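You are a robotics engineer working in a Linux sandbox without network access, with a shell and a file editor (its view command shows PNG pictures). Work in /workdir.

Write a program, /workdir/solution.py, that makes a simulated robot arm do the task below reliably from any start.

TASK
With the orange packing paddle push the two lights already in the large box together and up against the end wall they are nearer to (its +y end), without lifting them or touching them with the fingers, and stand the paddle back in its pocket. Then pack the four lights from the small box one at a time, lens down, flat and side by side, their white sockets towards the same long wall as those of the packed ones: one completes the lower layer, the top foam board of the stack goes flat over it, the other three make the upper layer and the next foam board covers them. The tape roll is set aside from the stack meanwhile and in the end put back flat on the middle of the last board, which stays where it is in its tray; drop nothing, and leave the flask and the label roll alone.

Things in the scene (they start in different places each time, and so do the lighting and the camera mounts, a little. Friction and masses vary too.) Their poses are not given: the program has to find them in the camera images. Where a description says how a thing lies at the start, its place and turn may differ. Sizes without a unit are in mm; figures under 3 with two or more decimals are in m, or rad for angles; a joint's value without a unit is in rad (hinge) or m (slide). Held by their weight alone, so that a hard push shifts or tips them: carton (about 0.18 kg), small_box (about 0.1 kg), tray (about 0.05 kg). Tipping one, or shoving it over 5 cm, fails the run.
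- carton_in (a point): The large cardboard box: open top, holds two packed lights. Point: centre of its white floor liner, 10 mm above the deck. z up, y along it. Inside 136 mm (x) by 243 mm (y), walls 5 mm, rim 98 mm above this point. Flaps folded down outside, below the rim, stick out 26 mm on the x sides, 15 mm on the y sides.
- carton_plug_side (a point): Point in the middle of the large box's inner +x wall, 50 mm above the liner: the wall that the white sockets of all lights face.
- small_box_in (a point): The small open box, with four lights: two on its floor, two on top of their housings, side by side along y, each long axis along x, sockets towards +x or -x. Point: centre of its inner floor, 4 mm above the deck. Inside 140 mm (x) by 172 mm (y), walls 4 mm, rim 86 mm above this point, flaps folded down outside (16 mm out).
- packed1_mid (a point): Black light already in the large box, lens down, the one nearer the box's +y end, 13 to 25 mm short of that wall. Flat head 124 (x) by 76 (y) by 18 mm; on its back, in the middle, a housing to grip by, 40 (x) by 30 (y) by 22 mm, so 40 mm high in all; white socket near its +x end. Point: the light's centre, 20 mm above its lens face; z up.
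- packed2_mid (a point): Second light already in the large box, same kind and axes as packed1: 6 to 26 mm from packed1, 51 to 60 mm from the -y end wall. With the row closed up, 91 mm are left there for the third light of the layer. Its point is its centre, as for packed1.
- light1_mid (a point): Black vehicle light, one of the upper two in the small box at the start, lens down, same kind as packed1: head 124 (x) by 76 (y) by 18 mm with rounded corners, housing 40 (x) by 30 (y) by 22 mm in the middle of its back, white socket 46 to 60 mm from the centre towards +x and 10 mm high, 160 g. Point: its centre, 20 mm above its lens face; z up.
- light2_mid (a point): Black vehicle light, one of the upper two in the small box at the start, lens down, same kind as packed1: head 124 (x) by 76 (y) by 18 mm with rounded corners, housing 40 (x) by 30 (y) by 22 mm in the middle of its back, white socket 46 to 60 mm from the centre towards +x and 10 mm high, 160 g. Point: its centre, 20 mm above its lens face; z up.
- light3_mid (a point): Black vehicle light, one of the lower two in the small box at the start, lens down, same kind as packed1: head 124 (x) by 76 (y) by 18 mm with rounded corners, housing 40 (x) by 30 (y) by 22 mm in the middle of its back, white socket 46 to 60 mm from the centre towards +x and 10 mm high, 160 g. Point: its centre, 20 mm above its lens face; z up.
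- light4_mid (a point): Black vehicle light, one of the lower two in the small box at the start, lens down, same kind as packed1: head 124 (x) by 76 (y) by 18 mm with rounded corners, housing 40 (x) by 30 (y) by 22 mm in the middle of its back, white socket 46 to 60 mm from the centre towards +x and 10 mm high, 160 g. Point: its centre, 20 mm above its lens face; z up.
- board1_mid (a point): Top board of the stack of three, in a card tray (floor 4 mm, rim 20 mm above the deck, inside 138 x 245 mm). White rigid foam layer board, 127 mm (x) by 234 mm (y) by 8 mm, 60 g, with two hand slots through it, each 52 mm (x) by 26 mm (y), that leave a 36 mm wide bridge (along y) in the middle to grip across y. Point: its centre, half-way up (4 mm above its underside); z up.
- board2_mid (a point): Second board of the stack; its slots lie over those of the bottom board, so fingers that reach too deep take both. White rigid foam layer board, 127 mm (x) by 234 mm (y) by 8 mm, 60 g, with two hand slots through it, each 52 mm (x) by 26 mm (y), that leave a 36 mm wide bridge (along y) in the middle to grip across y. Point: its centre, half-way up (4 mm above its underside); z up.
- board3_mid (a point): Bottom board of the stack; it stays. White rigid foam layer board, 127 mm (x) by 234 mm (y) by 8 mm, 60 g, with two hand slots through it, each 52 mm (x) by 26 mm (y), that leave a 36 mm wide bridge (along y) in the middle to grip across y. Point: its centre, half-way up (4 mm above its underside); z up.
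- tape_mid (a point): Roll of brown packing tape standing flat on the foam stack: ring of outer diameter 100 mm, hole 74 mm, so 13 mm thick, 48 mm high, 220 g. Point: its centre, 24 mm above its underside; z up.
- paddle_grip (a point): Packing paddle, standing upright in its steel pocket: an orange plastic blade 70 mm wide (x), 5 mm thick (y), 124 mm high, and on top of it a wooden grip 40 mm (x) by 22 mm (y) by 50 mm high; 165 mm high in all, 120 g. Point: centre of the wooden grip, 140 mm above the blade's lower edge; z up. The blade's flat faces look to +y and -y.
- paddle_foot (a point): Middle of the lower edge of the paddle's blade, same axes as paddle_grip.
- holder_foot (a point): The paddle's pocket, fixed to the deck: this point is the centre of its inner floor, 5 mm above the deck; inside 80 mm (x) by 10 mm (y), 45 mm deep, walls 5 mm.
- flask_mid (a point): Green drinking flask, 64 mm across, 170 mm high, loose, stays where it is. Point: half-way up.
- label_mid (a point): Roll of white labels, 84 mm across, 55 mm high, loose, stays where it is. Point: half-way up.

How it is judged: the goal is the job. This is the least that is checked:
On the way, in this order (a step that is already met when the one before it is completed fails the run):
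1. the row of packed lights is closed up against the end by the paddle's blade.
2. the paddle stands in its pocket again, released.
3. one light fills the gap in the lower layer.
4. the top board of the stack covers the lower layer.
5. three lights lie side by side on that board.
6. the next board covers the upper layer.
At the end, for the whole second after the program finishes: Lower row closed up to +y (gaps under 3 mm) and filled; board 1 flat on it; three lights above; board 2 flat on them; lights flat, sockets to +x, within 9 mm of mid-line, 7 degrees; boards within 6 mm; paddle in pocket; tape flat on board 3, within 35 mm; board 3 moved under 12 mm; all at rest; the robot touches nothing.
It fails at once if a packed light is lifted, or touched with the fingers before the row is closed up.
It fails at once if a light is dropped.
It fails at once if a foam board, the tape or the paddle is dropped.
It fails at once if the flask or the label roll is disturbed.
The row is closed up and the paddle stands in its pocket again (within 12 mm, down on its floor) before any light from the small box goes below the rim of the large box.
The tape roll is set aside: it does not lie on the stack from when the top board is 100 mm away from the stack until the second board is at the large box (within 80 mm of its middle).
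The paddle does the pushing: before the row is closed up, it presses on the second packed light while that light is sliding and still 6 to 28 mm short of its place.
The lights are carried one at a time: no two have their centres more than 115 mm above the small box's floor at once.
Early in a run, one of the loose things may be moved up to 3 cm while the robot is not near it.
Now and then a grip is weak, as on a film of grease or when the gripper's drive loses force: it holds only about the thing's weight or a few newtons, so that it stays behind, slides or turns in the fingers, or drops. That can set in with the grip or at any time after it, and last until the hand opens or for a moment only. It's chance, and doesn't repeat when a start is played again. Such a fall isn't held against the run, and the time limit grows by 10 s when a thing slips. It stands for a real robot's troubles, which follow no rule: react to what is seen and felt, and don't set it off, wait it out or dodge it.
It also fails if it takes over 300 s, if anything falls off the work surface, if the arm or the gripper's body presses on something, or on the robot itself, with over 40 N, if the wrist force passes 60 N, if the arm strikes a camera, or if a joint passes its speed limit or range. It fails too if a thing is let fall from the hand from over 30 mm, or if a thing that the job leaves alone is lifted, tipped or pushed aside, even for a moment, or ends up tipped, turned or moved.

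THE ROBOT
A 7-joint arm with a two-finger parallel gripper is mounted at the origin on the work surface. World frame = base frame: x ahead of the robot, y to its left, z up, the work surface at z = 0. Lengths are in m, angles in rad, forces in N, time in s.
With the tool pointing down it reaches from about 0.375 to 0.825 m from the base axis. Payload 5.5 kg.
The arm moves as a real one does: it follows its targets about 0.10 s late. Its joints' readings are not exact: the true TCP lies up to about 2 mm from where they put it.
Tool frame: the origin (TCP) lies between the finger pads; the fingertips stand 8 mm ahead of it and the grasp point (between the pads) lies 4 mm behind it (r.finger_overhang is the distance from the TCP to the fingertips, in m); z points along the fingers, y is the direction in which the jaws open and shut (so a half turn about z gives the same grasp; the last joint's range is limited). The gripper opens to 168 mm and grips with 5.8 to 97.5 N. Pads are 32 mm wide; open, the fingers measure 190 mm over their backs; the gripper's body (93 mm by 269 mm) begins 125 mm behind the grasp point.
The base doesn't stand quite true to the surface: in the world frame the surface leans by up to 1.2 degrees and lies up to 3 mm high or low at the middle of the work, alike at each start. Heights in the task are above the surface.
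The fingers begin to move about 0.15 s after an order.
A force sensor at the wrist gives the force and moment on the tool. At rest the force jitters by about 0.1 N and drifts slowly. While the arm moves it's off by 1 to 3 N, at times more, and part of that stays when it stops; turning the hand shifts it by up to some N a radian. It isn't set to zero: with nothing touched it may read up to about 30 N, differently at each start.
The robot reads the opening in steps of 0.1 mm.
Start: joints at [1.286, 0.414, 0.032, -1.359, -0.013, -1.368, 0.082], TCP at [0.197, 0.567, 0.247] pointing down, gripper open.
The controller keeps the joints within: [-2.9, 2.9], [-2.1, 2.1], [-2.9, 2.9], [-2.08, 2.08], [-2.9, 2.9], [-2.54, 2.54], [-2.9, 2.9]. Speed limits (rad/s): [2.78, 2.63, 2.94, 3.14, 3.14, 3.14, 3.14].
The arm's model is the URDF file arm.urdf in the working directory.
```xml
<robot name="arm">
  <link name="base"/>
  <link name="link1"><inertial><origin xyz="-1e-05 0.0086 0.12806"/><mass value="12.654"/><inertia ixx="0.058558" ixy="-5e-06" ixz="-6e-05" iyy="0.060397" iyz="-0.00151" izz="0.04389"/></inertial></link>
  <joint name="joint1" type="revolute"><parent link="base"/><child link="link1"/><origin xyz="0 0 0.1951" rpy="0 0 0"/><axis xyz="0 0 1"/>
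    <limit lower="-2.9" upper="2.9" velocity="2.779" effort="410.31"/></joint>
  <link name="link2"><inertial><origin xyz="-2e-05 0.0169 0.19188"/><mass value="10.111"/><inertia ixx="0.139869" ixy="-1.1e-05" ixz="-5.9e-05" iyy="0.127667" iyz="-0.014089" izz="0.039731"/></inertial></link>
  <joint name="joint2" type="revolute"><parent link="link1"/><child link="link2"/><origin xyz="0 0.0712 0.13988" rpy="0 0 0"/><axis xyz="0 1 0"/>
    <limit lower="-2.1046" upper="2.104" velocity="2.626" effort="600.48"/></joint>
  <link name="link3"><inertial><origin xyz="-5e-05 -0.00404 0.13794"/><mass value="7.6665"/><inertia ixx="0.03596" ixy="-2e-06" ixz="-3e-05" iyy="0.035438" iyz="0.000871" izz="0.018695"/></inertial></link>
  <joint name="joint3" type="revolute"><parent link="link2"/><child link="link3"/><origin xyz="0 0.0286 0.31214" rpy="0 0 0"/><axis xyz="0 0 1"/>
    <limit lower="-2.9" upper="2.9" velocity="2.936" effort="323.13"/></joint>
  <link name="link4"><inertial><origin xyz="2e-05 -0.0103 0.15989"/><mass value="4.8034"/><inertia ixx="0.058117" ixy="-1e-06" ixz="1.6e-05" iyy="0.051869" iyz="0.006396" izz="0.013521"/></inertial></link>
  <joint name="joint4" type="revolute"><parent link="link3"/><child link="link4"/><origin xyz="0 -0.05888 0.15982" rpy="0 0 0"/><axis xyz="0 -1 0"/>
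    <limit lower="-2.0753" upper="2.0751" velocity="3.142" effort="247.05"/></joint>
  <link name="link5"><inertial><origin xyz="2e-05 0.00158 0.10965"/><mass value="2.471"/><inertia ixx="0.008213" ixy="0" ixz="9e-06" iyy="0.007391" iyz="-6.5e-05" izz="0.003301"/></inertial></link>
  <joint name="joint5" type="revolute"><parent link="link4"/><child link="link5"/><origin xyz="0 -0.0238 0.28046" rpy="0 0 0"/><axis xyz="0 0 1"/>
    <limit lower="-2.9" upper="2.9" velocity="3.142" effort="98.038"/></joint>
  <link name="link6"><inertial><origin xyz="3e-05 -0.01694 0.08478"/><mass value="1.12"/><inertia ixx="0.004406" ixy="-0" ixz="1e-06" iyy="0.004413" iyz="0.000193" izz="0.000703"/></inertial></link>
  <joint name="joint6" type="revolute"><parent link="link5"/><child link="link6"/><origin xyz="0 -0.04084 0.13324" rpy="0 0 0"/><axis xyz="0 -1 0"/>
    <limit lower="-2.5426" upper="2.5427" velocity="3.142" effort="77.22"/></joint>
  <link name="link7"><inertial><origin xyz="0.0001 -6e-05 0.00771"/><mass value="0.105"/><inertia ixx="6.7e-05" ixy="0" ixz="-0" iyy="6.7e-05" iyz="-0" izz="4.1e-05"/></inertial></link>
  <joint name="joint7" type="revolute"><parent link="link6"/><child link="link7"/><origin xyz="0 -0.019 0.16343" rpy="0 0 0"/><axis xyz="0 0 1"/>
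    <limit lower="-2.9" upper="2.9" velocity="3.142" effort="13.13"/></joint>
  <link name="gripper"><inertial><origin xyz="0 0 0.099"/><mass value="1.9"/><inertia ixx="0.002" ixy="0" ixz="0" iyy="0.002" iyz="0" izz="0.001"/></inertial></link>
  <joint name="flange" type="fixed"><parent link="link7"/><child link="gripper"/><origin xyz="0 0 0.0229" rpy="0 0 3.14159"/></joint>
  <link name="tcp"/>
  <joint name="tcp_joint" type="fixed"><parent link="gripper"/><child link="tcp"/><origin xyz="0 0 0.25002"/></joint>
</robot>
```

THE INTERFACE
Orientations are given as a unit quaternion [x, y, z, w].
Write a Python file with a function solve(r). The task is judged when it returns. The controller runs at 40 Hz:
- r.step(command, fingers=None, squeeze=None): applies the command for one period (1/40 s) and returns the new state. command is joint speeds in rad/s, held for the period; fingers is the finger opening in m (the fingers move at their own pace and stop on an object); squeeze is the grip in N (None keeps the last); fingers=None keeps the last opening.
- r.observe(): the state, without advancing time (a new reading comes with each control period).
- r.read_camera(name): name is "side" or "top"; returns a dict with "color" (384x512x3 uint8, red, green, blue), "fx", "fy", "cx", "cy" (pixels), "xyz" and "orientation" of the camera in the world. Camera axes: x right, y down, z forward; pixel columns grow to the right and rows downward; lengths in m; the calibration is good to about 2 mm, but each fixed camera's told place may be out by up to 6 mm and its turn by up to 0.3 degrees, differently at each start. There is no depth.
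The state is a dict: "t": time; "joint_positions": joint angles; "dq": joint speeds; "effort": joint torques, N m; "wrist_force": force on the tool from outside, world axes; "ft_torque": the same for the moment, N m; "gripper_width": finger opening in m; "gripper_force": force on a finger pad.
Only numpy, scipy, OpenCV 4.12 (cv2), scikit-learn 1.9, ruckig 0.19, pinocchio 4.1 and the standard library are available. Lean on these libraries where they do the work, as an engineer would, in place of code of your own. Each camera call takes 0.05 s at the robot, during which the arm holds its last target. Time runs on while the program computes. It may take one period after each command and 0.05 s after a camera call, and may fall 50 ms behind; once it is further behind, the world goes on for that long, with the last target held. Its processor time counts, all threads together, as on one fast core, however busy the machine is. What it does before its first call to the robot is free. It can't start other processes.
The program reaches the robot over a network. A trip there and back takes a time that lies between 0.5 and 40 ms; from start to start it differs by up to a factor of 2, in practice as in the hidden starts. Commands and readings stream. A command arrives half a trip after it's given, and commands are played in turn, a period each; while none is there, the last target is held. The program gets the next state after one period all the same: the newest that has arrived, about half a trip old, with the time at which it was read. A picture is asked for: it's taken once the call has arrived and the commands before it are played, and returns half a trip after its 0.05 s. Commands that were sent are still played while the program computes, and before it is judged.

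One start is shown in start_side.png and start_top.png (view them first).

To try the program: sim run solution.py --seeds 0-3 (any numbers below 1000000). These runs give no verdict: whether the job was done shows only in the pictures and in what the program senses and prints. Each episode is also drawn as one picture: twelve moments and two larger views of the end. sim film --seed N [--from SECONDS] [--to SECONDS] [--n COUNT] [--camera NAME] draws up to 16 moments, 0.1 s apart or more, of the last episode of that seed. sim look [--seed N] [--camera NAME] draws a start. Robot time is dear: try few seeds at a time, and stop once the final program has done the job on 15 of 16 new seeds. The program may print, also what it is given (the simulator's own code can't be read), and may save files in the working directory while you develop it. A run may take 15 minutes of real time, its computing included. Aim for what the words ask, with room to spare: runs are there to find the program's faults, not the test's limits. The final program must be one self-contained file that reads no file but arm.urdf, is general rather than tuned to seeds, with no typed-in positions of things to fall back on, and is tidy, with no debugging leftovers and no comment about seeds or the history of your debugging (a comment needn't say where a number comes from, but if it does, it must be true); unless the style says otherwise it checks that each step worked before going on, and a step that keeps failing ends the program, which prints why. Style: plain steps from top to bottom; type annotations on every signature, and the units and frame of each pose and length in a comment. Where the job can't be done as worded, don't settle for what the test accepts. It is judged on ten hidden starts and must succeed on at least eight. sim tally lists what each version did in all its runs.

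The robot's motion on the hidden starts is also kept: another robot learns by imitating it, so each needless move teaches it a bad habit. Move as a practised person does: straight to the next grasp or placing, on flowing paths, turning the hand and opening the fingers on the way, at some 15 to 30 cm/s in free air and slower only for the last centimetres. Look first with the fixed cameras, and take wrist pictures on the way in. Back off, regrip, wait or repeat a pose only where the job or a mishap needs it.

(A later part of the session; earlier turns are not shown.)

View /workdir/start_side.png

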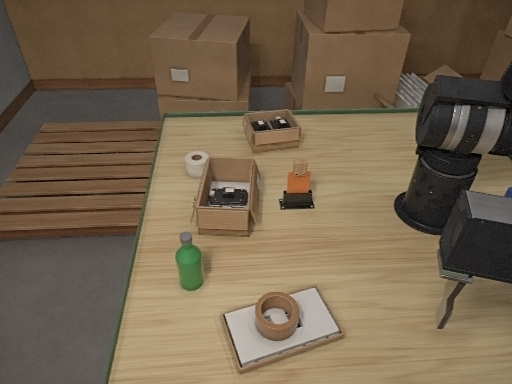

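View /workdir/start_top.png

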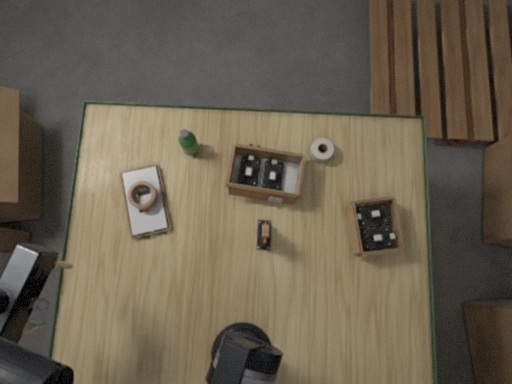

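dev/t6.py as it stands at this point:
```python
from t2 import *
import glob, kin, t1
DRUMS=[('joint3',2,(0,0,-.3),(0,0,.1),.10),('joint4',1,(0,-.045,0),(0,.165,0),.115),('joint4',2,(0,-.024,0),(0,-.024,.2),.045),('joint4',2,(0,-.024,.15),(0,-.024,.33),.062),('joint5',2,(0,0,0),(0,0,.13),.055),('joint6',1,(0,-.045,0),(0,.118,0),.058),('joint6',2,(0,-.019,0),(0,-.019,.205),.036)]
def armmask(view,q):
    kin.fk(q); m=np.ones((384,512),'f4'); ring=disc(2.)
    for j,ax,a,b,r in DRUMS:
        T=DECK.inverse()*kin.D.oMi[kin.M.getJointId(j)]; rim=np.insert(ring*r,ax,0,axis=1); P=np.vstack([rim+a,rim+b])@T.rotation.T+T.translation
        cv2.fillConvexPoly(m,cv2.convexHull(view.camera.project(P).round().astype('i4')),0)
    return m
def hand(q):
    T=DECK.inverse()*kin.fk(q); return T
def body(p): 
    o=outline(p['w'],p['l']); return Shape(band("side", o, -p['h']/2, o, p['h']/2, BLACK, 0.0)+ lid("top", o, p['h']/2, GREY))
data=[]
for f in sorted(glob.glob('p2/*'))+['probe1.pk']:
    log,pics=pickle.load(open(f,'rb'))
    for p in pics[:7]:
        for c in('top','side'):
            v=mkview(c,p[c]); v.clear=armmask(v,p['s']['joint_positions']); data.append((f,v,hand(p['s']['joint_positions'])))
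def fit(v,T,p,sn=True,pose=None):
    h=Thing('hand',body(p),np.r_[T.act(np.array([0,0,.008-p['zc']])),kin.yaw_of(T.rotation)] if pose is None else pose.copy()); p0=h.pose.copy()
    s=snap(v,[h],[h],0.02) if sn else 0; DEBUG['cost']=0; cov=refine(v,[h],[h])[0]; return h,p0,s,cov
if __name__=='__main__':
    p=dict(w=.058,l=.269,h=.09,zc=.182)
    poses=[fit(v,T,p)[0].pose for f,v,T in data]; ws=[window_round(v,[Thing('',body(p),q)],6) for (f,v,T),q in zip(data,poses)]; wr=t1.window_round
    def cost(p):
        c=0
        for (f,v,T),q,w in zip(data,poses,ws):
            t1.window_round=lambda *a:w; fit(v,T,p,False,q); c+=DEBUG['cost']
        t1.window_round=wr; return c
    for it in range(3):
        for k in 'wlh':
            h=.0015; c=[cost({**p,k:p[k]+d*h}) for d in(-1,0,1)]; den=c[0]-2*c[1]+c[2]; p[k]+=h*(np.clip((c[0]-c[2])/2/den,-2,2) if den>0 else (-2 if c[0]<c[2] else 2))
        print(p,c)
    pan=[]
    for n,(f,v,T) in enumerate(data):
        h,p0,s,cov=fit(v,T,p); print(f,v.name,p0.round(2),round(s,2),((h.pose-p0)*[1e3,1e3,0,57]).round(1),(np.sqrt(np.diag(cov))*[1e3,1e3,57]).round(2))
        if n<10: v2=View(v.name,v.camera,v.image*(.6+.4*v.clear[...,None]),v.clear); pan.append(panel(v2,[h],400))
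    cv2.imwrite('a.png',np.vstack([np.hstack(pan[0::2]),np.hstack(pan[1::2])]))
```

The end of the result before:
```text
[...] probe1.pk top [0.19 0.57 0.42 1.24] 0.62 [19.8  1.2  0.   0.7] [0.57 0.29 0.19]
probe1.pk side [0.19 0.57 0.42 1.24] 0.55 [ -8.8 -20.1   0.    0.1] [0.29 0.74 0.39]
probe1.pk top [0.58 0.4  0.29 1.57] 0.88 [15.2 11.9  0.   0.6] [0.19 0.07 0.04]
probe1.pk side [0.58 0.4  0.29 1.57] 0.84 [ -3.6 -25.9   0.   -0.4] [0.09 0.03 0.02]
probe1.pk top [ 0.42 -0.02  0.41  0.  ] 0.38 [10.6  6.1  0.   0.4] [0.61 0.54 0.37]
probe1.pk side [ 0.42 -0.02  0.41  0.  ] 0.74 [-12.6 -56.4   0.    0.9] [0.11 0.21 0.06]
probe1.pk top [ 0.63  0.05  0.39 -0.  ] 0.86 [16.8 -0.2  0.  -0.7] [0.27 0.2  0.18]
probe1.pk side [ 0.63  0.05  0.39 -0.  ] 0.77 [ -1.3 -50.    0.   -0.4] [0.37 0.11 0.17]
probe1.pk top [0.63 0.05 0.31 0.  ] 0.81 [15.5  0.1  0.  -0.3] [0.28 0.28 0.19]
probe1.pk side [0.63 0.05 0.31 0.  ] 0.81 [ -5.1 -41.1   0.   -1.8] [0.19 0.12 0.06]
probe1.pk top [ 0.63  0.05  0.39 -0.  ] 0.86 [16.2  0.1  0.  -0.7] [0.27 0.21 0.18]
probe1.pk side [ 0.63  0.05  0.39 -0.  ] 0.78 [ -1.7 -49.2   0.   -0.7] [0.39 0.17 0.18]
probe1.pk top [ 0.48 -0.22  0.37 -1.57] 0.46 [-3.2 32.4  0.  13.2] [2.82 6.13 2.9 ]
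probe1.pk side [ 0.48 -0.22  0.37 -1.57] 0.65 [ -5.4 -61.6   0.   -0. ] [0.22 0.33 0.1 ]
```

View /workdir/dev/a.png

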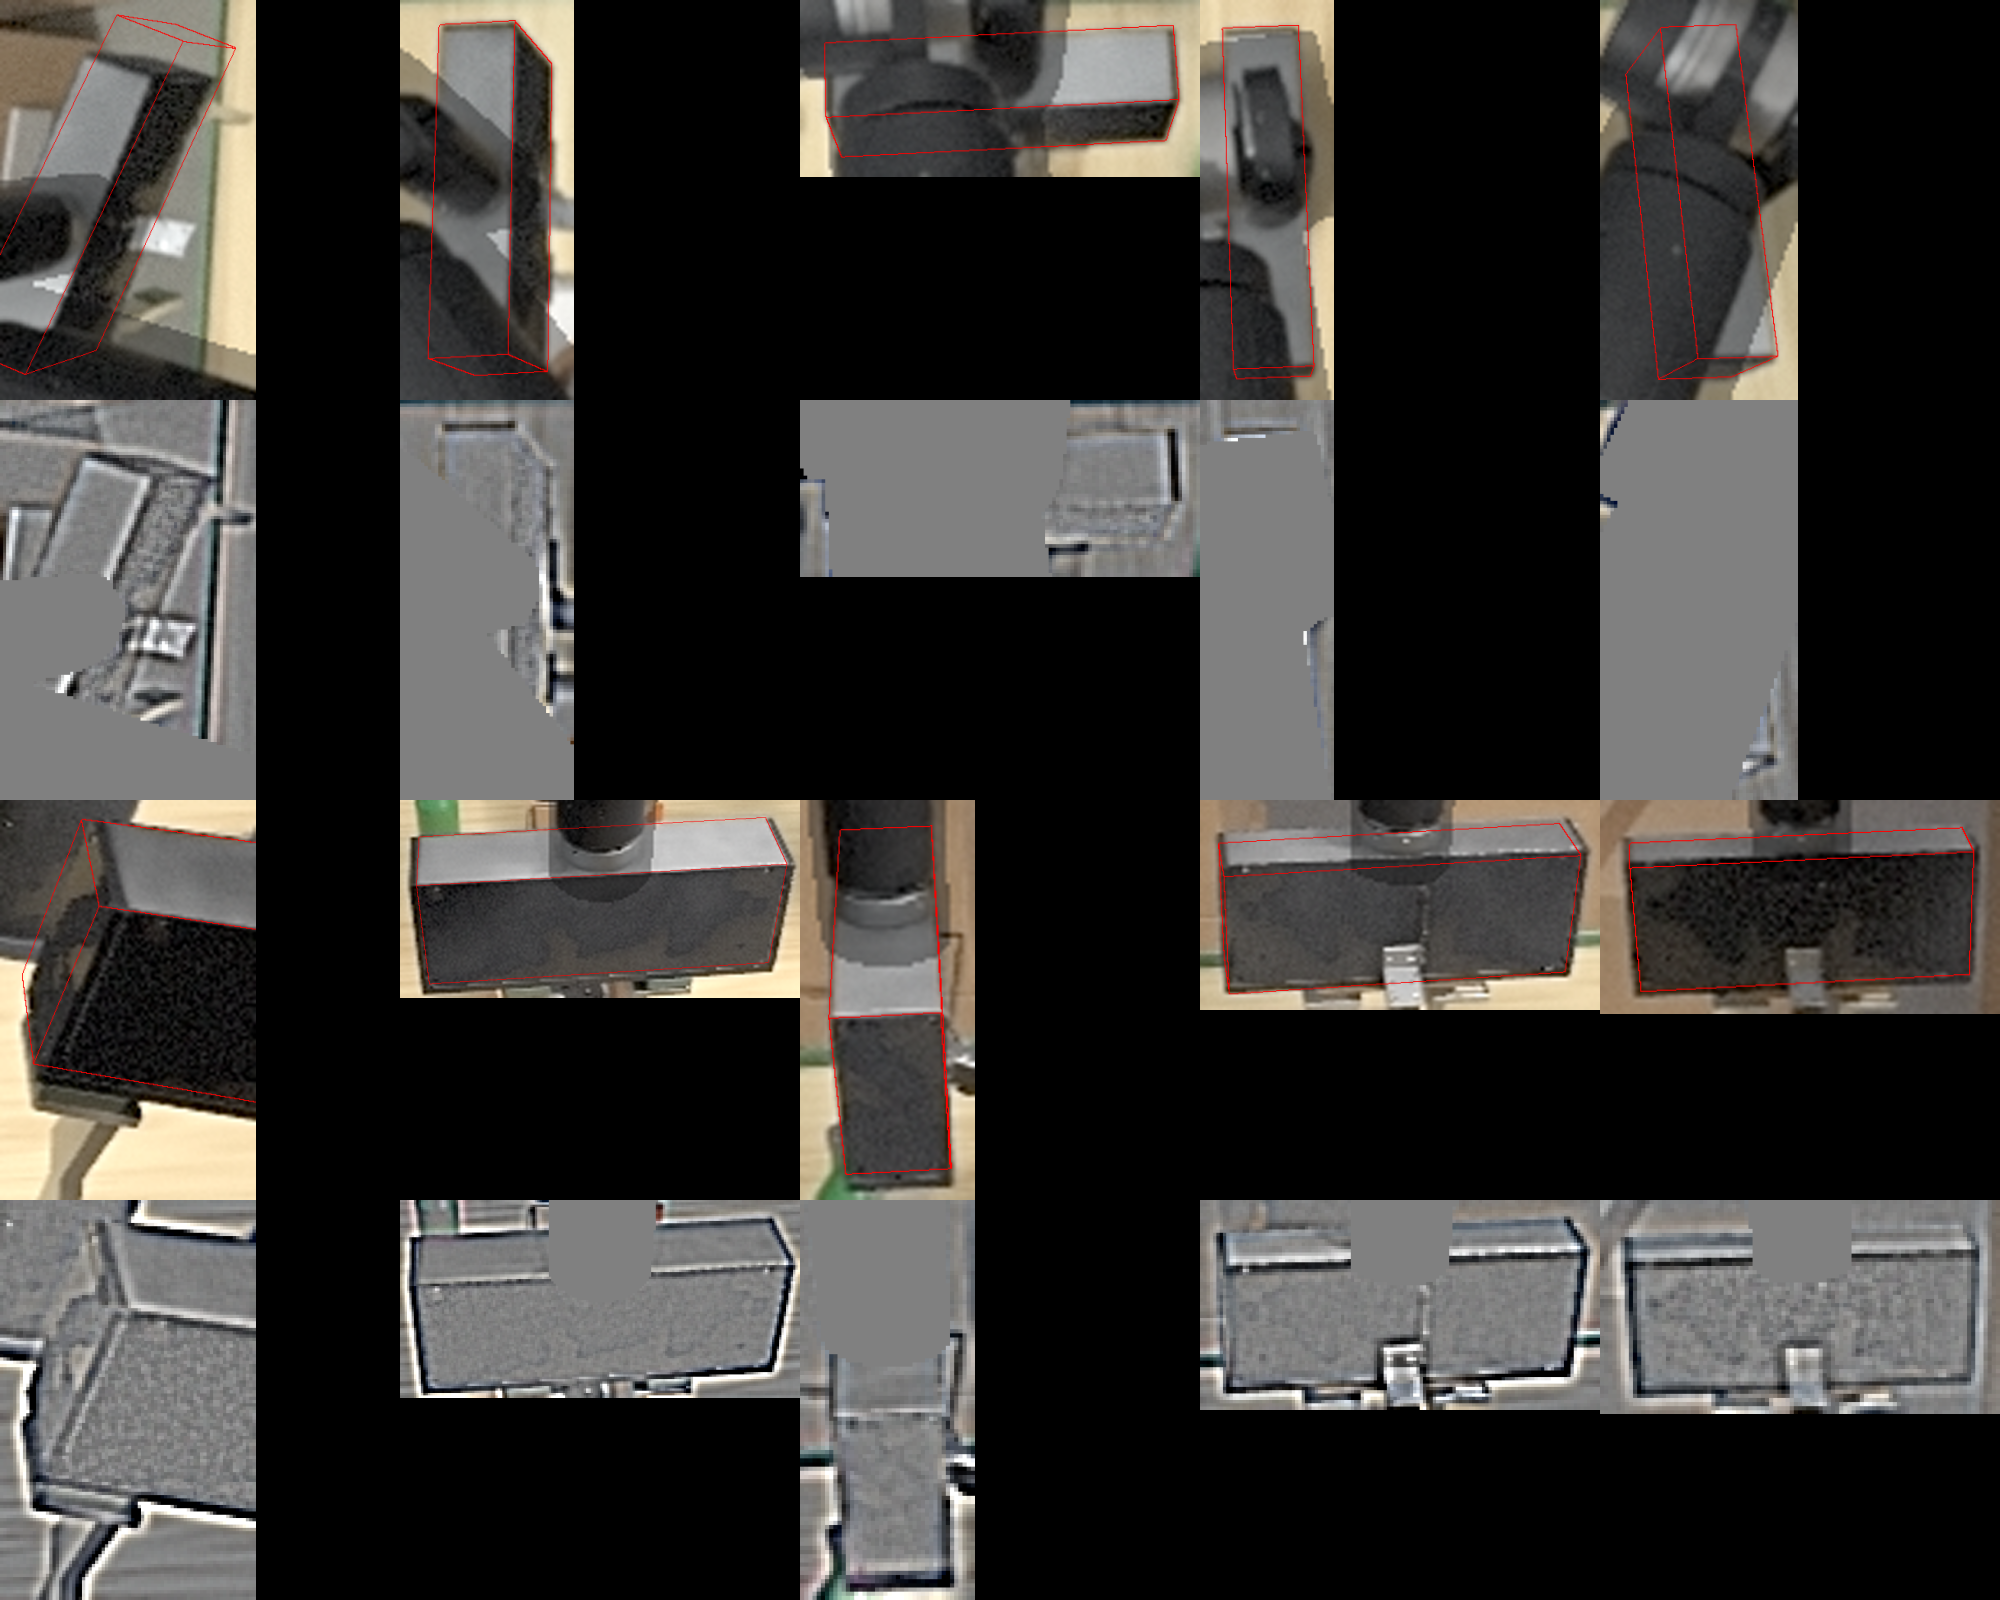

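```bash
cd /workdir/dev; python - <<'E'
s=open('t6.py').read()
s=s.replace('''lid("top", o, p['h']/2, GREY))''','''lid("ends", o, p['h']/2, (.2,.2,.2))+lid("top", outline(p['w']-2*p['e'],p['l']-2*p['c']), p['h']/2+1e-4, (.75,.75,.75)))''').replace("p['h']/2, BLACK, 0.0)","p['h']/2, (.35,.35,.35), -1.0)")
s=s.replace("p=dict(w=.058,l=.269,h=.09,zc=.182)","p=dict(w=.06,l=.271,h=.108,zc=.204,c=.004,e=.0)").replace("'wlh'","'wlhc'").replace("h=.0015","h=.001")
s=s.replace("('joint6',1,(0,-.045,0),(0,.118,0),.058),('joint6',2,(0,-.019,0),(0,-.019,.205),.036)","('joint6',1,(0,-.03,0),(0,.118,0),.054),('joint6',2,(0,-.019,0),(0,-.019,.186),.035)").replace("(0,-.024,.33),.062","(0,-.024,.33),.056").replace("(0,0,.13),.055","(0,0,.13),.045")
open('t6.py','w').write(s)
E
OMP_NUM_THREADS=1 python t6.py
```

View /workdir/dev/a.png

```text
{'w': np.float64(0.05827130082696028), 'l': np.float64(0.269), 'h': 0.106, 'zc': 0.204, 'c': np.float64(0.006), 'e': 0.0} [152382.10720825195, 151224.10264587402, 150174.2481689453]
{'w': np.float64(0.060271300826960285), 'l': np.float64(0.267), 'h': np.float64(0.104), 'zc': 0.204, 'c': np.float64(0.0060383591905769024), 'e': 0.0} [141275.50370788574, 140235.6952972412, 141127.32676696777]
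{'w': np.float64(0.05873620957144514), 'l': np.float64(0.2671581305827579), 'h': np.float64(0.10345062090222458), 'zc': 0.204, 'c': np.float64(0.006571849476386715), 'e': 0.0} [139859.17668151855, 139118.09939575195, 139094.08476257324]
p2/26321.pk top [0.19 0.57 0.44 1.24] 0.62 [17.4  2.5  0.   0.3] [0.29 0.13 0.07]
p2/26321.pk side [0.19 0.57 0.44 1.24] 0.8 [-0.7 -1.2  0.  -0.3] [0.05 0.13 0.07]
p2/26321.pk top [0.55 0.38 0.4  1.57] 0.92 [-4.4 10.   0.   0.9] [0.09 0.06 0.04]
p2/26321.pk side [0.55 0.38 0.4  1.57] 0.86 [ 0.3 -1.   0.  -0.5] [0.02 0.02 0.02]
p2/26321.pk top [ 0.65 -0.    0.4   0.  ] 0.94 [-3.7  9.3  0.   0.8] [0.15 0.06 0.11]
p2/26321.pk side [ 0.65 -0.    0.4   0.  ] 0.82 [-1.4 -1.2  0.  -0.6] [0.18 0.17 0.06]
p2/26321.pk top [ 0.47 -0.    0.39 -1.57] 0.77 [-4.   7.7  0.   0.5] [0.08 0.16 0.08]
p2/26321.pk side [ 0.47 -0.    0.39 -1.57] 0.78 [ 0.4 -1.5  0.  -1.1] [0.05 0.08 0.05]
p2/26321.pk top [ 0.55 -0.38  0.4  -1.57] 0.91 [-2.5  8.5  0.  -0.1] [0.19 0.44 0.23]
p2/26321.pk side [ 0.55 -0.38  0.4  -1.57] 0.82 [-0.2 -3.8  0.  -1.2] [0.09 0.18 0.12]
p2/26430.pk top [0.19 0.57 0.44 1.24] 0.76 [-0.5  0.8  0.   0.6] [0.13 0.15 0.11]
p2/26430.pk side [0.19 0.57 0.44 1.24] 0.79 [-1.  -2.6  0.  -0.4] [0.05 0.11 0.06]
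p2/26430.pk top [0.55 0.38 0.4  1.57] 0.87 [-2.3 -0.1  0.   0.3] [0.1  0.07 0.05]
p2/26430.pk side [0.55 0.38 0.4  1.57] 0.87 [ 1.2 -0.7  0.  -0.1] [0.03 0.02 0.02]
p2/26430.pk top [ 0.65 -0.    0.4   0.  ] 0.86 [-3.8 -0.2  0.   0.2] [0.18 0.06 0.12]
p2/26430.pk side [ 0.65 -0.    0.4   0.  ] 0.76 [1.7 2.8 0.  0.5] [0.39 0.17 0.17]
p2/26430.pk top [ 0.47 -0.    0.39 -1.57] 0.44 [-3.7 -0.8  0.   0.1] [0.11 0.24 0.11]
p2/26430.pk side [ 0.47 -0.    0.39 -1.57] 0.79 [ 3.4  2.3  0.  -0.5] [0.07 0.08 0.06]
p2/26430.pk top [ 0.55 -0.38  0.4  -1.57] 0.87 [-5.8  0.3  0.   0.1] [0.14 0.46 0.27]
p2/26430.pk side [ 0.55 -0.38  0.4  -1.57] 0.77 [ 3.1  7.8  0.  -0.9] [0.11 0.21 0.14]
p2/27308.pk top [0.19 0.57 0.44 1.24] 0.73 [1.4 1.  0.  0.3] [0.08 0.05 0.04]
p2/27308.pk side [0.19 0.57 0.44 1.24] 0.77 [-2.  -3.2  0.  -0.2] [0.04 0.09 0.05]
p2/27308.pk top [0.55 0.38 0.4  1.57] 0.9 [0.8 0.7 0.  0.4] [0.08 0.05 0.04]
p2/27308.pk side [0.55 0.38 0.4  1.57] 0.87 [-0.2 -3.2  0.  -0.4] [0.02 0.02 0.02]
p2/27308.pk top [ 0.65 -0.    0.4   0.  ] 0.9 [-0.7 -0.1  0.   0.6] [0.2  0.08 0.14]
p2/27308.pk side [ 0.65 -0.    0.4   0.  ] 0.79 [ 0.4 -1.4  0.   0.1] [0.2  0.23 0.08]
p2/27308.pk top [ 0.47 -0.    0.39 -1.57] 0.46 [-0.7 -0.4  0.   0.4] [0.08 0.14 0.07]
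p2/27308.pk side [ 0.47 -0.    0.39 -1.57] 0.69 [ 0.9 -2.3  0.  -1.1] [0.06 0.09 0.06]
p2/27308.pk top [ 0.55 -0.38  0.4  -1.57] 0.9 [-2.6  0.8  0.   0.4] [0.17 0.31 0.17]
p2/27308.pk side [ 0.55 -0.38  0.4  -1.57] 0.55 [ 1.2 -0.8  0.  -2.1] [0.16 0.32 0.21]
p2/27469.pk top [0.19 0.57 0.44 1.24] 0.73 [6.6 4.1 0.  0.4] [0.07 0.05 0.04]
p2/27469.pk side [0.19 0.57 0.44 1.24] 0.76 [ 6.7  5.1  0.  -0.3] [0.05 0.12 0.07]
p2/27469.pk top [0.55 0.38 0.4  1.57] 0.86 [8.5 3.7 0.  0.4] [0.07 0.04 0.03]
p2/27469.pk side [0.55 0.38 0.4  1.57] 0.89 [ 7.   5.   0.  -0.4] [0.03 0.02 0.02]
p2/27469.pk top [ 0.65 -0.    0.4   0.  ] 0.93 [8.1 1.4 0.  0.9] [0.17 0.07 0.12]
p2/27469.pk side [ 0.65 -0.    0.4   0.  ] 0.77 [7.9 5.8 0.  0.3] [0.21 0.15 0.08]
p2/27469.pk top [ 0.47 -0.    0.39 -1.57] 0.54 [ 7.6 -0.   0.   0.8] [0.09 0.14 0.07]
p2/27469.pk side [ 0.47 -0.    0.39 -1.57] 0.76 [ 8.3  9.2  0.  -1. ] [0.09 0.13 0.09]
p2/27469.pk top [ 0.55 -0.38  0.4  -1.57] 0.84 [ 5.5 -2.2  0.   0. ] [0.2  0.3  0.16]
p2/27469.pk side [ 0.55 -0.38  0.4  -1.57] 0.77 [ 8.9  9.7  0.  -1.9] [0.11 0.21 0.14]
p2/28773.pk top [0.19 0.57 0.44 1.24] 0.71 [ 2.6 -1.3  0.   0.1] [0.1  0.07 0.05]
p2/28773.pk side [0.19 0.57 0.44 1.24] 0.72 [-1.1  0.7  0.  -0.5] [0.07 0.15 0.09]
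p2/28773.pk top [0.55 0.38 0.4  1.57] 0.78 [ 3.  -1.   0.   0.1] [0.08 0.04 0.03]
p2/28773.pk side [0.55 0.38 0.4  1.57] 0.86 [-0.  -2.1  0.  -0.7] [0.04 0.02 0.02]
p2/28773.pk top [ 0.65 -0.    0.4   0.  ] 0.92 [ 2.8 -3.   0.   0.7] [0.16 0.08 0.11]
p2/28773.pk side [ 0.65 -0.    0.4   0.  ] 0.84 [ 1.  -5.7  0.   0.4] [0.08 0.17 0.04]
p2/28773.pk top [ 0.47 -0.    0.39 -1.57] 0.35 [ 2.7 -5.4  0.  -0.2] [0.1  0.21 0.11]
p2/28773.pk side [ 0.47 -0.    0.39 -1.57] 0.76 [-1.5 -9.2  0.  -1.5] [0.07 0.1  0.07]
p2/28773.pk top [ 0.55 -0.38  0.4  -1.57] 0.51 [  0.5 -14.8   0.    0.9] [0.14 1.24 0.49]
p2/28773.pk side [ 0.55 -0.38  0.4  -1.57] 0.73 [ -1.1 -23.9   0.   -1.9] [0.16 0.28 0.21]
probe1.pk top [0.19 0.57 0.44 1.24] 0.74 [5.9 3.9 0.  0.7] [0.07 0.05 0.03]
probe1.pk side [0.19 0.57 0.44 1.24] 0.76 [-0.3 -1.3  0.  -0.3] [0.08 0.15 0.09]
probe1.pk top [0.58 0.4  0.32 1.57] 0.88 [7.3 3.8 0.  0.4] [0.11 0.06 0.04]
probe1.pk side [0.58 0.4  0.32 1.57] 0.9 [-0.2  0.2  0.  -0.1] [0.02 0.02 0.01]
probe1.pk top [ 0.42 -0.02  0.43  0.  ] 0.22 [ 5.9 -0.2  0.   0.6] [0.31 0.12 0.21]
probe1.pk side [ 0.42 -0.02  0.43  0.  ] 0.74 [0.5 0.6 0.  0.2] [0.07 0.17 0.03]
probe1.pk top [ 0.63  0.05  0.41 -0.  ] 0.89 [ 7.4  0.3  0.  -0.1] [0.22 0.08 0.15]
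probe1.pk side [ 0.63  0.05  0.41 -0.  ] 0.78 [0.2 3.9 0.  0.3] [0.39 0.21 0.17]
probe1.pk top [0.63 0.05 0.33 0.  ] 0.8 [ 7.5  0.2  0.  -0.2] [0.24 0.1  0.17]
probe1.pk side [0.63 0.05 0.33 0.  ] 0.86 [-0.8  2.   0.   0.3] [0.47 0.17 0.21]
probe1.pk top [ 0.63  0.05  0.42 -0.  ] 0.88 [ 7.5  0.4  0.  -0.2] [0.23 0.08 0.15]
probe1.pk side [ 0.63  0.05  0.42 -0.  ] 0.79 [0.5 2.7 0.  0.6] [0.4  0.15 0.17]
probe1.pk top [ 0.48 -0.22  0.39 -1.57] 0.65 [ 4.1  2.4  0.  -0.4] [0.13 0.32 0.18]
probe1.pk side [ 0.48 -0.22  0.39 -1.57] 0.66 [ 1.5  4.1  0.  -0.4] [0.09 0.19 0.12]
```

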